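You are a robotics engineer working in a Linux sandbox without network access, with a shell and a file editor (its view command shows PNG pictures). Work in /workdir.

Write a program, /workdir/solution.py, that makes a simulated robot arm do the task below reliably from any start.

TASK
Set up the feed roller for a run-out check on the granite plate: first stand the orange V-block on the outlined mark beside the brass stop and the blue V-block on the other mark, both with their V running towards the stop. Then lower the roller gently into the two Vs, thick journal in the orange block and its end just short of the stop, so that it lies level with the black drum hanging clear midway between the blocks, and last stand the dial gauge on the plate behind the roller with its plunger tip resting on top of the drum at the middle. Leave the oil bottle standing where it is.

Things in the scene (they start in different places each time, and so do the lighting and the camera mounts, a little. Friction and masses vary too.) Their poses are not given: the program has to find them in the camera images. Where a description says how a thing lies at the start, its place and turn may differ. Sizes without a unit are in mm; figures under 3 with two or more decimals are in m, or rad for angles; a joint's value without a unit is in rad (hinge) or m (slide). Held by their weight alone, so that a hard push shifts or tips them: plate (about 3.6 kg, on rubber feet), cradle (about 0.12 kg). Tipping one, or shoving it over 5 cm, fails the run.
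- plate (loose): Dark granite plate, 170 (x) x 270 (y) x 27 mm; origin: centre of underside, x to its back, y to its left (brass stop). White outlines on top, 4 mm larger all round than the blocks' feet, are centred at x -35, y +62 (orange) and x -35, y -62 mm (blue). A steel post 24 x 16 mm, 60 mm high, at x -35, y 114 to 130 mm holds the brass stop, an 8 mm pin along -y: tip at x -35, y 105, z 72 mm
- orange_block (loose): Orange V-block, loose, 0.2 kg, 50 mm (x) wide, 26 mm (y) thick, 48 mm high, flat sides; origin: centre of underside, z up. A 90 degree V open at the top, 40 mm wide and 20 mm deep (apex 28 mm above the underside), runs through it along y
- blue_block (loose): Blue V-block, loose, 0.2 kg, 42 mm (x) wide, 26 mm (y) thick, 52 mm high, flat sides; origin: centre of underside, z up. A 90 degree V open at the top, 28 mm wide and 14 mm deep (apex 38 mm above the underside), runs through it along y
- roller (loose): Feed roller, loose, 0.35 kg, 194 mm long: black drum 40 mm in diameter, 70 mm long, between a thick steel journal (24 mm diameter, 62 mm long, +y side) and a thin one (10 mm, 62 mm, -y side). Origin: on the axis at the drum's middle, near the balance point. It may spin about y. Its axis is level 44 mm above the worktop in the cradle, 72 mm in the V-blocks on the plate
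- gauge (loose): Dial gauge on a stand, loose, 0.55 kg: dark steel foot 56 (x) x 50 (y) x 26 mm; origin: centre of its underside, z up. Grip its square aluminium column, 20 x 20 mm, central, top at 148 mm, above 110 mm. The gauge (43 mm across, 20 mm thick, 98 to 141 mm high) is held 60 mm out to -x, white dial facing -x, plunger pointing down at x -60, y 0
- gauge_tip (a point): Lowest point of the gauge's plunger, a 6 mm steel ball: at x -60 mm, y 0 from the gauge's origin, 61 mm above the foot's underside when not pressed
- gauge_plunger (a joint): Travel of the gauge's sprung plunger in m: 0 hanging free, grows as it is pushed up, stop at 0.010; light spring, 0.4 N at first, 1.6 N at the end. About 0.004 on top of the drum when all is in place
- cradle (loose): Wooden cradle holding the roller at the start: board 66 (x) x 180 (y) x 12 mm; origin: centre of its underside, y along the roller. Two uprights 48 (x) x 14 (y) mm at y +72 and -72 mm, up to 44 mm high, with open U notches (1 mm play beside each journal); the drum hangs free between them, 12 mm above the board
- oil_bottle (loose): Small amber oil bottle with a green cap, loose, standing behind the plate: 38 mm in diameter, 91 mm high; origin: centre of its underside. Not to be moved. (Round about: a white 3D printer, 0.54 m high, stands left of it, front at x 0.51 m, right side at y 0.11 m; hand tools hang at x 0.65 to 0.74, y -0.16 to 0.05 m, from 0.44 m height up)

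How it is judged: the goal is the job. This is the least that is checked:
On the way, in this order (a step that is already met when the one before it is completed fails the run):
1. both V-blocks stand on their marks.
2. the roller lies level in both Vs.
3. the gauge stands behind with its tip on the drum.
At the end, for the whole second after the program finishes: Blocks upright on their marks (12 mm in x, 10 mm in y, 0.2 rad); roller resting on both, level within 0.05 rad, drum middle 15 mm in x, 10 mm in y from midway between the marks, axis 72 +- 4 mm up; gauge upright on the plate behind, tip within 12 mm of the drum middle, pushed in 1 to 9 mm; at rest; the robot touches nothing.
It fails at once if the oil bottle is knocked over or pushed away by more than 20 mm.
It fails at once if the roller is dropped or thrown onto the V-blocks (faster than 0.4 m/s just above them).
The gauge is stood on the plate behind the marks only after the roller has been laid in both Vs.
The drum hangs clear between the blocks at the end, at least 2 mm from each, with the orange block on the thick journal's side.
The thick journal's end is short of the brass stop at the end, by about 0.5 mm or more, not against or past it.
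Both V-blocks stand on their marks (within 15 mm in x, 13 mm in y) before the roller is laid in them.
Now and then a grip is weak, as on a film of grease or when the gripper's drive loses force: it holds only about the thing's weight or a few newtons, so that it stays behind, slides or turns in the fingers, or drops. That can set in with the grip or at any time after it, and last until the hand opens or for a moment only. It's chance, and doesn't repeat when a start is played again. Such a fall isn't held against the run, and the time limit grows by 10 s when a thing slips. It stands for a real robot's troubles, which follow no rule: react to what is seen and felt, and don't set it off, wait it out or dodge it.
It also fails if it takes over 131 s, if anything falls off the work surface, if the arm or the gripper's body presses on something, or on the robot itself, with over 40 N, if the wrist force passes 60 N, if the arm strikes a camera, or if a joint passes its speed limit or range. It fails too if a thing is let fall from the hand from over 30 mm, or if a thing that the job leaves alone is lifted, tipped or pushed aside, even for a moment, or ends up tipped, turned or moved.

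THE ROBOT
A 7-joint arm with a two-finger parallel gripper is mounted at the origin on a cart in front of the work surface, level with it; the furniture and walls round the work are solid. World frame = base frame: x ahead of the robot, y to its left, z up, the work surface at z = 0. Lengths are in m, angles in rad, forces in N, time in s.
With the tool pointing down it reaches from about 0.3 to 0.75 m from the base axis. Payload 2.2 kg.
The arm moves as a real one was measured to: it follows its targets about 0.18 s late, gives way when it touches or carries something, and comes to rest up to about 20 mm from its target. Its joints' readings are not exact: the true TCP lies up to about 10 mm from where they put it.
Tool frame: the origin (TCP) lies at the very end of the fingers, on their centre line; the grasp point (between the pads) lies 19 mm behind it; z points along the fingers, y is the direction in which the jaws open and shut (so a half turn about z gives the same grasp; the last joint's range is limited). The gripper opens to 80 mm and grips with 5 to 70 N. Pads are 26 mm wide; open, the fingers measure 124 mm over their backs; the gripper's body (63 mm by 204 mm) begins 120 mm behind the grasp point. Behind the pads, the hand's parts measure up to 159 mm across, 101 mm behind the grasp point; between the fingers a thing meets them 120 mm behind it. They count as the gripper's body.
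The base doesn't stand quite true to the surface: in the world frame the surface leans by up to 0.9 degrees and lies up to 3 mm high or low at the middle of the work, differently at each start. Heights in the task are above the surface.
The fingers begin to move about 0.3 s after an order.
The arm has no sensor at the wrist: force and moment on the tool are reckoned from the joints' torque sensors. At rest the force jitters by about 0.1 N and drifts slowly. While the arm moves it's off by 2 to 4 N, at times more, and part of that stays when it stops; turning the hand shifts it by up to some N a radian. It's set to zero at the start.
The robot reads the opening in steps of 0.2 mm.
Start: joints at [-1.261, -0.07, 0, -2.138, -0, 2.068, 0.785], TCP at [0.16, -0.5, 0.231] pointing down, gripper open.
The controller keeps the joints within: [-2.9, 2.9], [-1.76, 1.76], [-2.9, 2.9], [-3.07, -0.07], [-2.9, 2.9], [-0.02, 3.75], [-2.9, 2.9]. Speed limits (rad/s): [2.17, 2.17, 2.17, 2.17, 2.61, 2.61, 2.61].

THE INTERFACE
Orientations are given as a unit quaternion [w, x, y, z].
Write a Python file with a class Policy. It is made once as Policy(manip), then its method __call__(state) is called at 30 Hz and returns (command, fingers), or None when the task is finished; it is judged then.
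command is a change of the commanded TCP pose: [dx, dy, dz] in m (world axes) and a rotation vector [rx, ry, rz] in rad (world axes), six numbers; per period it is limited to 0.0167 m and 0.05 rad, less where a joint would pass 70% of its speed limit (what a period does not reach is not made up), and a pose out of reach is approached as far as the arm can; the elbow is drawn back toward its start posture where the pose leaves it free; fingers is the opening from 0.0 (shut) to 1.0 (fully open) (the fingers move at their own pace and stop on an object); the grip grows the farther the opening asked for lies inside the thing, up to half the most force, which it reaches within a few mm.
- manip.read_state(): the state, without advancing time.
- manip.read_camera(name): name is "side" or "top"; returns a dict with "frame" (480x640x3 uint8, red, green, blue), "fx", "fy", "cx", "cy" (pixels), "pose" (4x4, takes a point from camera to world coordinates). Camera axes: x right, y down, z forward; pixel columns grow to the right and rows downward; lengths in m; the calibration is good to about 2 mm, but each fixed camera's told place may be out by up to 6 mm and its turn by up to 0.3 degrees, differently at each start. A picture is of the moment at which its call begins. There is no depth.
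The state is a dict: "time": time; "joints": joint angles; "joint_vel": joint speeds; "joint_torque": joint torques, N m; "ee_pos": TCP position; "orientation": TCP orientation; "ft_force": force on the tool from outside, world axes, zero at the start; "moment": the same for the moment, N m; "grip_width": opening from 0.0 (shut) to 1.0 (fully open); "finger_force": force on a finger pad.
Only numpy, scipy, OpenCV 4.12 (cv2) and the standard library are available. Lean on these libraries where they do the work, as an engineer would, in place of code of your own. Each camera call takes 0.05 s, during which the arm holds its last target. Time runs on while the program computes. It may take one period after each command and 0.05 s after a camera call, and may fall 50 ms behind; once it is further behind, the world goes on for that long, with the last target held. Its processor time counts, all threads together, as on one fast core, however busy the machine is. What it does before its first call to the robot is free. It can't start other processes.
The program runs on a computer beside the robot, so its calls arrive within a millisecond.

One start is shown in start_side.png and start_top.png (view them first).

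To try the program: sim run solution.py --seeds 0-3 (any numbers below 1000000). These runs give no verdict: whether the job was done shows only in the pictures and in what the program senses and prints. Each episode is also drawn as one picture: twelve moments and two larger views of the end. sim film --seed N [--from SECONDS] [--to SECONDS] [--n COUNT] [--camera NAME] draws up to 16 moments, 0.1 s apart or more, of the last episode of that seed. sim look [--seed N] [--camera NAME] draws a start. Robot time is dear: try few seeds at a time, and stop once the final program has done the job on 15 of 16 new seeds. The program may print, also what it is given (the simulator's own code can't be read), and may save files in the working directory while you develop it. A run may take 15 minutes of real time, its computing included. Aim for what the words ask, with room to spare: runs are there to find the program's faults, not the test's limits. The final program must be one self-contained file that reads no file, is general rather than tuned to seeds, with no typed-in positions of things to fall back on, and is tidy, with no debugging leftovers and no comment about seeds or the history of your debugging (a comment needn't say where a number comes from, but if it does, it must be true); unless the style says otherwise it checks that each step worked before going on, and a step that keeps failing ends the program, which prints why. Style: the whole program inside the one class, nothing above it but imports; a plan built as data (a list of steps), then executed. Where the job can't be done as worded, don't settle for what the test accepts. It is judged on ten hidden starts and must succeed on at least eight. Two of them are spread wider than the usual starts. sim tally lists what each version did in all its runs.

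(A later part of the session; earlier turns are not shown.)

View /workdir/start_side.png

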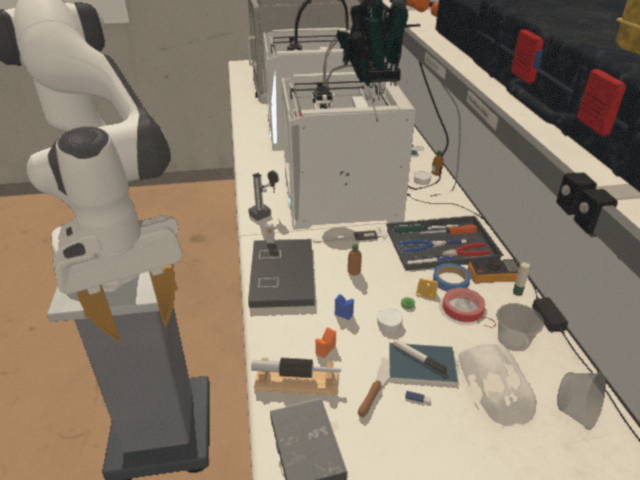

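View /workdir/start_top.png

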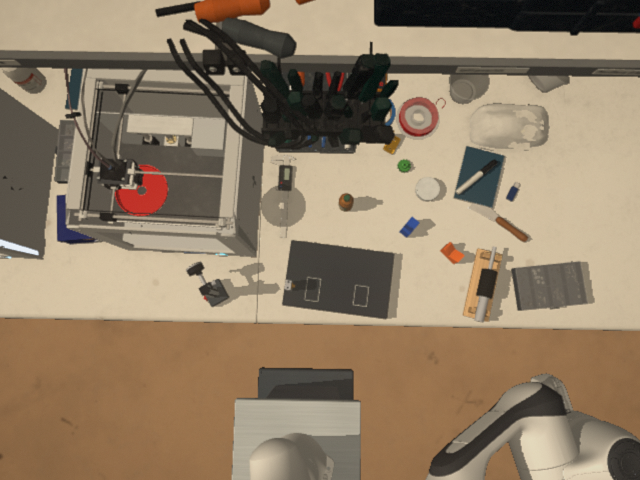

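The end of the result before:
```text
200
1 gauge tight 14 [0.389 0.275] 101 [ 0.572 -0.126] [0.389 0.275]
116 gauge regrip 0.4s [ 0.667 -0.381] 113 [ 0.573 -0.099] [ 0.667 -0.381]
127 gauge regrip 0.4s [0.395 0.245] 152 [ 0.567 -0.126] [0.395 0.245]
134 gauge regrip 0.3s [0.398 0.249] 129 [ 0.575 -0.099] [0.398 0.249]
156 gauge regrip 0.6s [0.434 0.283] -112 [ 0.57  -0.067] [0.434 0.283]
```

```bash
cd /workdir; sim run solution.py --seeds 100-107 | tee final1.txt; sim tally | tail -2
```

```text
seed 100: ran (89.32 s, 3.73 s of it while the program computed)
  peaks (forces smoothed over 0.04 s; joint_speed as a share of its limit): {'wrist_N': 9.18, 'joint_speed': 0.67}
  printed:
    50 s: going on to lay the roller in the Vs: the grip on the roller is weak.
    84 s: going on to stand the orange block: orange off by 0.8, -7.4, 0.3 mm and 0.05 rad.
    Done: orange off by 0.7, -1.0, 0.4 mm and 0.01 rad; blue off by -0.4, -4.5, -0.7 mm and 0.01 rad; roller off by -0.9, -1.3, -0.1 mm and 0.01 rad; gauge off by -1.6, -3.7, -0.1 mm and 0.02 rad.
seed 101: ran (81.27 s, 4.5 s of it while the program computed)
  peaks (forces smoothed over 0.04 s; joint_speed as a share of its limit): {'wrist_N': 10.46, 'joint_speed': 0.53}
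  printed:
    Done: orange off by 0.4, -1.8, 0.2 mm and 0.01 rad; blue off by -0.4, -1.2, -0.2 mm and 0.01 rad; roller off by 0.0, -1.6, -0.1 mm and 0.00 rad; gauge off by -1.9, -1.7, -0.1 mm and 0.02 rad.
seed 102: ran (88.81 s, 4.29 s of it while the program computed)
  peaks (forces smoothed over 0.04 s; joint_speed as a share of its limit): {'wrist_N': 7.74, 'joint_speed': 0.5}
  printed:
    68 s: going on to stand the gauge: the gauge slipped as it was lifted.
    Done: orange off by 0.0, -1.4, -0.0 mm and 0.02 rad; blue off by -0.1, -0.5, 0.2 mm and 0.00 rad; roller off by -0.7, -0.3, 0.1 mm and 0.00 rad; gauge off by -1.2, 2.9, 0.0 mm and 0.01 rad.
seed 103: ran (79.46 s, 3.29 s of it while the program computed)
  peaks (forces smoothed over 0.04 s; joint_speed as a share of its limit): {'wrist_N': 8.84, 'joint_speed': 0.48}
  printed:
    Done: orange off by 1.2, 0.9, 0.1 mm and 0.01 rad; blue off by -0.6, 0.1, 0.0 mm and 0.00 rad; roller off by -0.3, -0.8, 0.0 mm and 0.01 rad; gauge off by -0.3, 1.8, 0.0 mm and 0.05 rad.
seed 104: ran (84.84 s, 3.62 s of it while the program computed)
  peaks (forces smoothed over 0.04 s; joint_speed as a share of its limit): {'wrist_N': 6.81, 'joint_speed': 0.51}
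  printed:
    67 s: going on to stand the gauge: the gauge slipped as it was lifted.
    Done: orange off by 0.6, 1.6, 0.4 mm and 0.01 rad; blue off by 0.8, -0.5, -0.3 mm and 0.00 rad; roller off by -0.4, -1.2, -0.1 mm and 0.01 rad; gauge off by -0.3, -1.9, -0.1 mm and 0.01 rad.
seed 105: ran (89.9 s, 4.2 s of it while the program computed)
  peaks (forces smoothed over 0.04 s; joint_speed as a share of its limit): {'wrist_N': 9.2, 'joint_speed': 0.57}
  printed:
    Done: orange off by 2.9, 0.6, 0.2 mm and 0.02 rad; blue off by 2.0, 1.9, -0.0 mm and 0.02 rad; roller off by -0.1, 1.8, 0.0 mm and 0.00 rad; gauge off by 0.6, 4.1, 0.1 mm and 0.03 rad.
seed 106: ran (77.72 s, 3.52 s of it while the program computed)
  peaks (forces smoothed over 0.04 s; joint_speed as a share of its limit): {'wrist_N': 6.02, 'joint_speed': 0.5}
  printed:
    Done: orange off by -0.4, -0.7, 0.2 mm and 0.01 rad; blue off by -1.4, -2.6, -0.6 mm and 0.01 rad; roller off by -0.2, -1.0, -0.1 mm and 0.00 rad; gauge off by -1.6, -2.4, -0.2 mm and 0.01 rad.
seed 107: ran (75.03 s, 3.4 s of it while the program computed)
  peaks (forces smoothed over 0.04 s; joint_speed as a share of its limit): {'wrist_N': 6.73, 'joint_speed': 0.48}
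  printed:
    Done: orange off by -0.3, 1.5, 0.2 mm and 0.01 rad; blue off by 0.7, -1.1, -0.4 mm and 0.01 rad; roller off by -0.3, -1.8, -0.1 mm and 0.01 rad; gauge off by 1.2, -2.3, -0.0 mm and 0.02 rad.
seed 100 drawn, picture: /workdir/pics/film_45_100.png
seed 101 drawn, picture: /workdir/pics/film_45_101.png
seed 102 drawn, picture: /workdir/pics/film_45_102.png
seed 103 drawn, picture: /workdir/pics/film_45_103.png
seed 104 drawn, picture: /workdir/pics/film_45_104.png
seed 105 drawn, picture: /workdir/pics/film_45_105.png
seed 106 drawn, picture: /workdir/pics/film_45_106.png
seed 107 drawn, picture: /workdir/pics/film_45_107.png
8 run
version 9, dev/inj.py: 1 runs, on seeds 7; peak wrist force 8 N, highest fall 41 mm, largest shift of a thing to be left alone 0 mm
version 10, solution.py as it stands: 8 runs, on seeds 100-107; peak wrist force 10 N, highest fall 0 mm, largest shift of a thing to be left alone 2 mm
```

```bash
cd /workdir; cat > dev/ends.py <<'E'
import cv2,sys,numpy as np
o=[]
for f in sys.argv[1:]:
    im=cv2.imread(f);t=im[675:,:600];s=im[675:,600:]
    def at(a,box,w,h):
        x0,y0,x1,y1=box;r=a[y0:y1,x0:x1].astype(int);m=(r[...,0]>1.6*r[...,2]+10)&(r[...,0]>1.3*r[...,1]);ys,xs=np.nonzero(m);return np.median(xs)+x0,np.median(ys)+y0
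    x,y=at(t,(270,250,380,310),0,0);a=cv2.getRectSubPix(t,(120,90),(x-22,y-10))
    x,y=at(s,(220,220,320,300),0,0);b=cv2.getRectSubPix(s,(80,90),(x+10,y-22))
    c=cv2.resize(np.hstack([a,b]),None,fx=4.6,fy=4.6,interpolation=cv2.INTER_CUBIC);cv2.putText(c,f[-7:-4],(5,25),0,.8,(0,0,255),2);o.append(c)
cv2.imwrite('m.png',np.vstack([np.hstack(o[i:i+2]) for i in range(0,len(o),2)]))
E
python3 dev/ends.py pics/film_45_10[0-7].png
```

View /workdir/m.png

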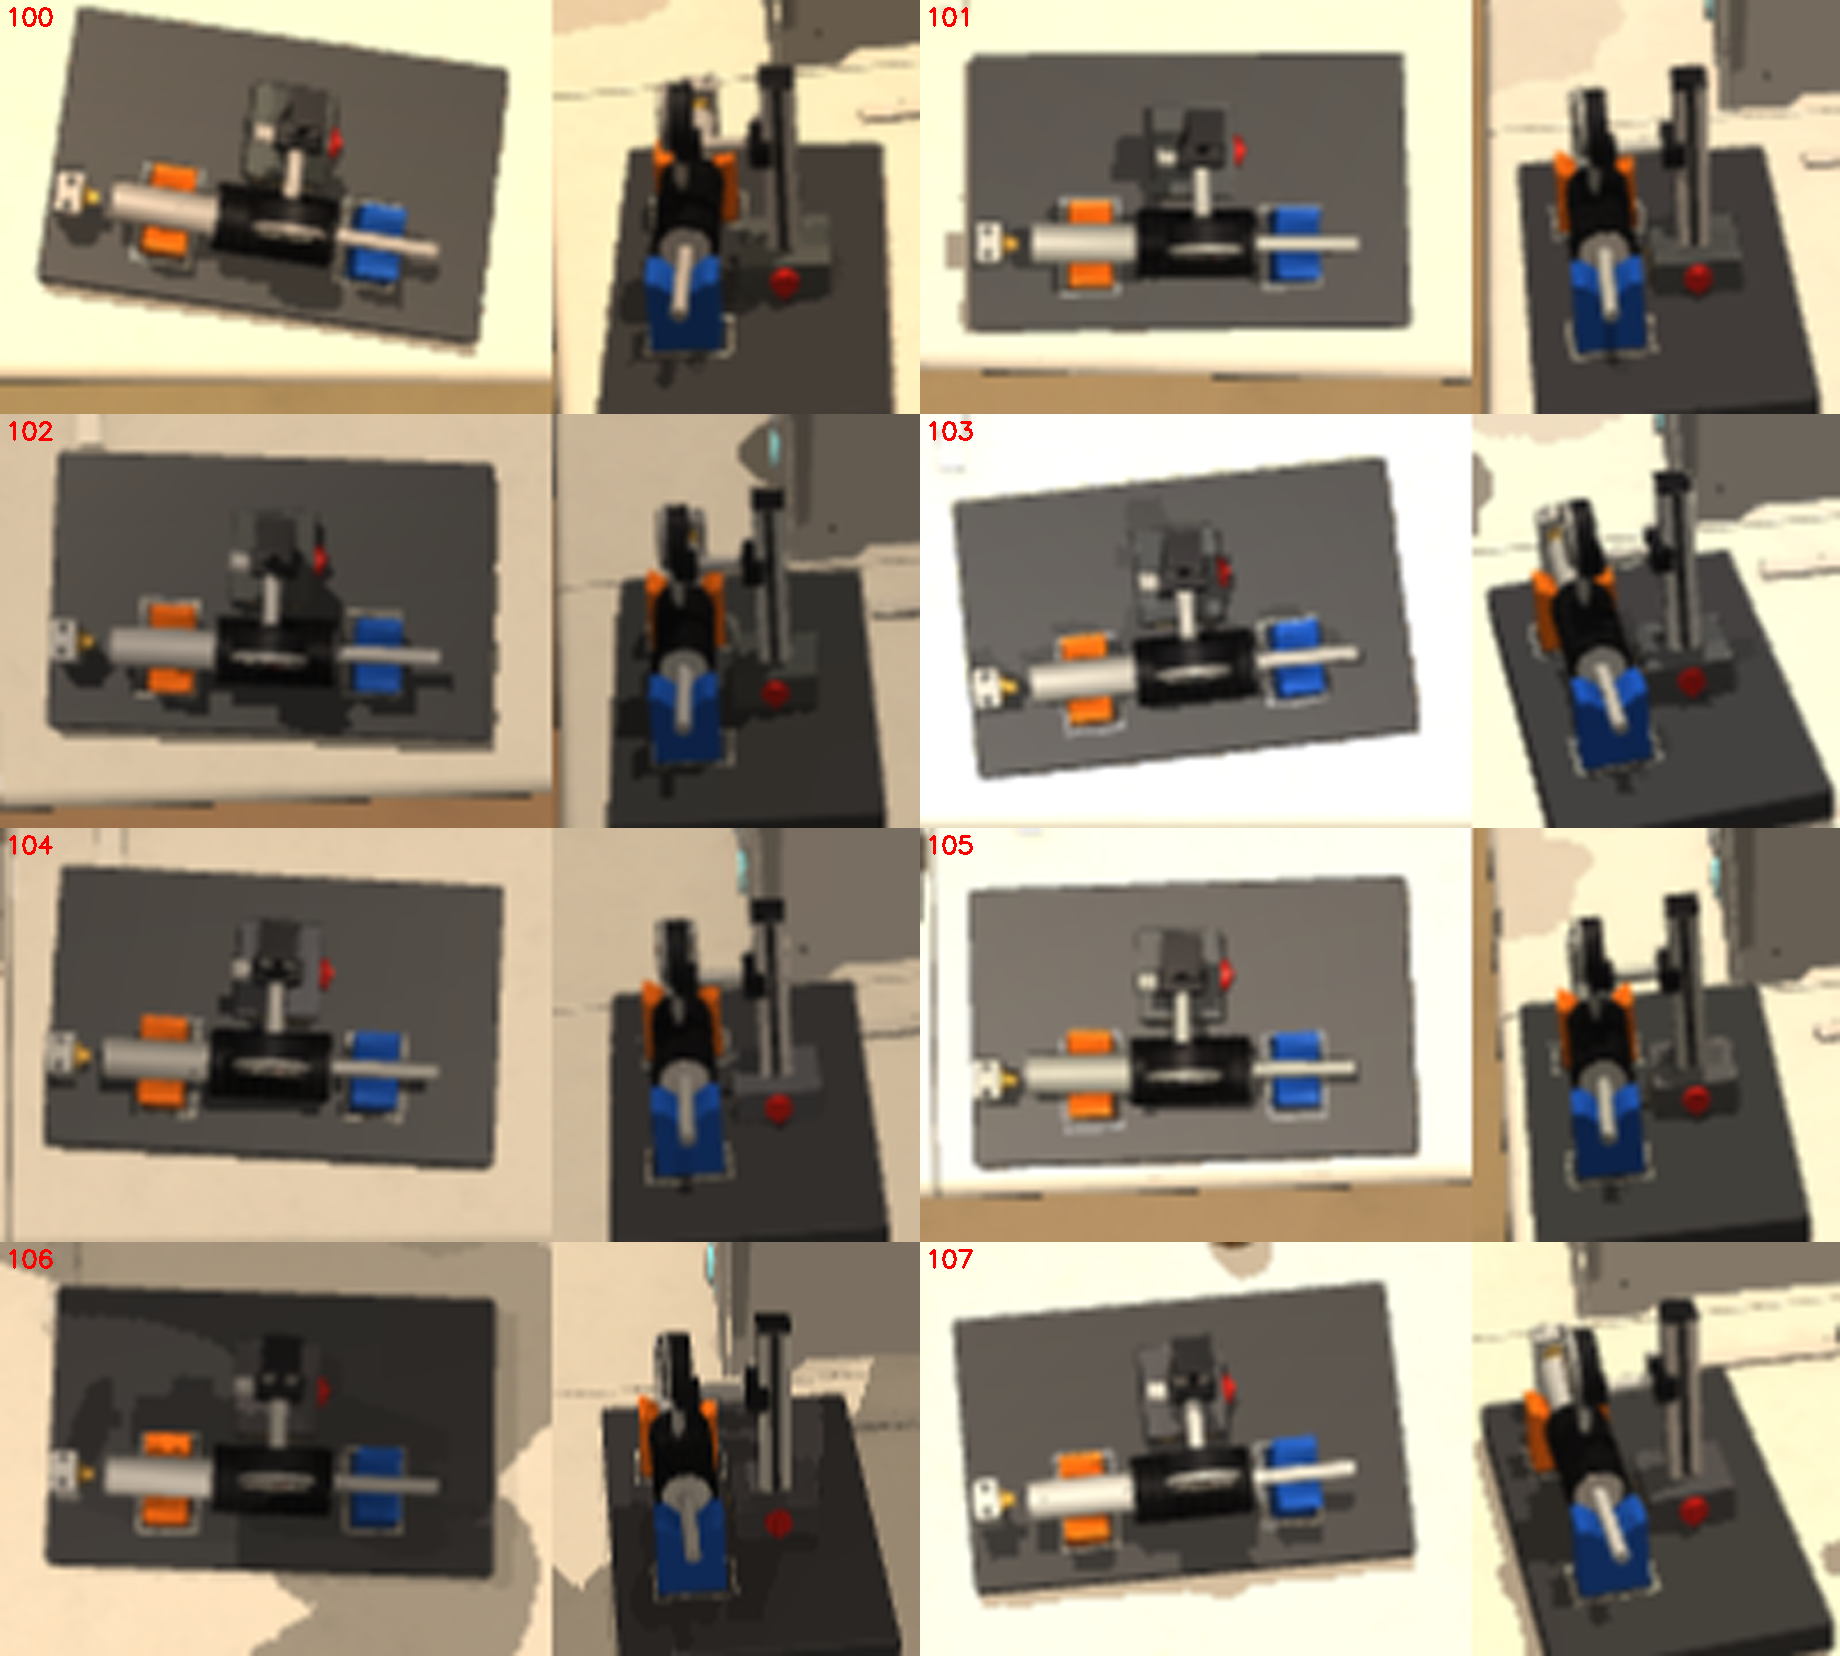

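```bash
cd /workdir; sim run solution.py --seeds 108-115 | tee final2.txt; sim tally | tail -1; python3 dev/ends.py $(grep -o 'pics/film[0-9_]*.png' final2.txt)
```

View /workdir/m.png

```text
seed 108: ran (80.68 s, 3.28 s of it while the program computed)
  peaks (forces smoothed over 0.04 s; joint_speed as a share of its limit): {'wrist_N': 8.45, 'joint_speed': 0.51}
  printed:
    Done: orange off by 1.5, 1.5, -0.2 mm and 0.01 rad; blue off by -0.6, -0.5, 0.5 mm and 0.01 rad; roller off by -0.3, -0.1, 0.1 mm and 0.00 rad; gauge off by 0.4, 0.8, 0.1 mm and 0.01 rad.
seed 109: stopped at 65.32 s: the arm or the gripper's body pressed on something with over 40 N (arm wrist1 on driver_comb_c0) (65.32 s, 3.38 s of it while the program computed)
  peaks (forces smoothed over 0.04 s; joint_speed as a share of its limit): {'wrist_N': 9.78, 'joint_speed': 0.45}
  printed:
    30 s: going on to stand the blue block: the blue slipped as it was lifted.
seed 110: ran (84.67 s, 4.4 s of it while the program computed)
  peaks (forces smoothed over 0.04 s; joint_speed as a share of its limit): {'wrist_N': 5.98, 'joint_speed': 0.46}
  printed:
    82 s: going on to stand the orange block: orange off by -23.7, 0.4, 25.0 mm and 1.57 rad.
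    82 s: going on to stand the orange block: there is no room to move the roller.
    82 s: going on to stand the orange block: there is no room to move the roller.
    82 s: going on to stand the orange block: there is no room to move the roller.
    Stopping, as it keeps failing. Still to stand the orange block: there is no room to move the roller.
seed 111: ran (79.02 s, 3.68 s of it while the program computed)
  peaks (forces smoothed over 0.04 s; joint_speed as a share of its limit): {'wrist_N': 7.47, 'joint_speed': 0.52}
  printed:
    Done: orange off by 0.0, -1.2, 0.3 mm and 0.01 rad; blue off by 0.2, -0.5, -0.4 mm and 0.02 rad; roller off by -0.6, -1.2, -0.1 mm and 0.01 rad; gauge off by -1.0, -0.8, -0.1 mm and 0.01 rad.
seed 112: ran (78.17 s, 3.5 s of it while the program computed)
  peaks (forces smoothed over 0.04 s; joint_speed as a share of its limit): {'wrist_N': 9.42, 'joint_speed': 0.48}
  printed:
    Done: orange off by 0.7, 0.7, 0.4 mm and 0.01 rad; blue off by -0.1, -2.6, -0.6 mm and 0.03 rad; roller off by -0.2, -1.2, -0.3 mm and 0.00 rad; gauge off by -1.5, -1.9, -0.2 mm and 0.01 rad.
seed 113: ran (84.36 s, 3.52 s of it while the program computed)
  peaks (forces smoothed over 0.04 s; joint_speed as a share of its limit): {'wrist_N': 9.45, 'joint_speed': 0.51}
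  printed:
    Done: orange off by 0.7, -0.2, 0.2 mm and 0.01 rad; blue off by 1.3, -0.8, -0.3 mm and 0.02 rad; roller off by -0.2, -1.9, -0.1 mm and 0.01 rad; gauge off by 1.6, -1.3, -0.0 mm and 0.01 rad.
seed 114: ran (80.69 s, 3.36 s of it while the program computed)
  peaks (forces smoothed over 0.04 s; joint_speed as a share of its limit): {'wrist_N': 8.88, 'joint_speed': 0.5}
  printed:
    Done: orange off by 0.0, -0.8, 0.2 mm and 0.01 rad; blue off by -0.2, 0.1, -0.4 mm and 0.02 rad; roller off by -1.1, -0.4, -0.1 mm and 0.01 rad; gauge off by 0.8, -0.3, 0.0 mm and 0.01 rad.
seed 115: ran (83.98 s, 3.99 s of it while the program computed)
  peaks (forces smoothed over 0.04 s; joint_speed as a share of its limit): {'wrist_N': 12.87, 'joint_speed': 0.41}
  printed:
    16 s: going on to stand the orange block: the orange slipped as it was lifted.
    Done: orange off by 1.1, 0.6, 0.0 mm and 0.01 rad; blue off by 0.6, -0.5, -0.3 mm and 0.01 rad; roller off by -0.8, -0.3, -0.1 mm and 0.00 rad; gauge off by 1.1, -0.8, -0.1 mm and 0.03 rad.
seed 108 drawn, picture: /workdir/pics/film_53_108.png
seed 109 drawn, picture: /workdir/pics/film_53_109.png
seed 110 drawn, picture: /workdir/pics/film_53_110.png
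seed 111 drawn, picture: /workdir/pics/film_53_111.png
seed 112 drawn, picture: /workdir/pics/film_53_112.png
seed 113 drawn, picture: /workdir/pics/film_53_113.png
seed 114 drawn, picture: /workdir/pics/film_53_114.png
seed 115 drawn, picture: /workdir/pics/film_53_115.png
8 run
version 10, solution.py as it stands: 16 runs, on seeds 100-115; peak wrist force 13 N, highest fall 0 mm, largest shift of a thing to be left alone 2 mm
```

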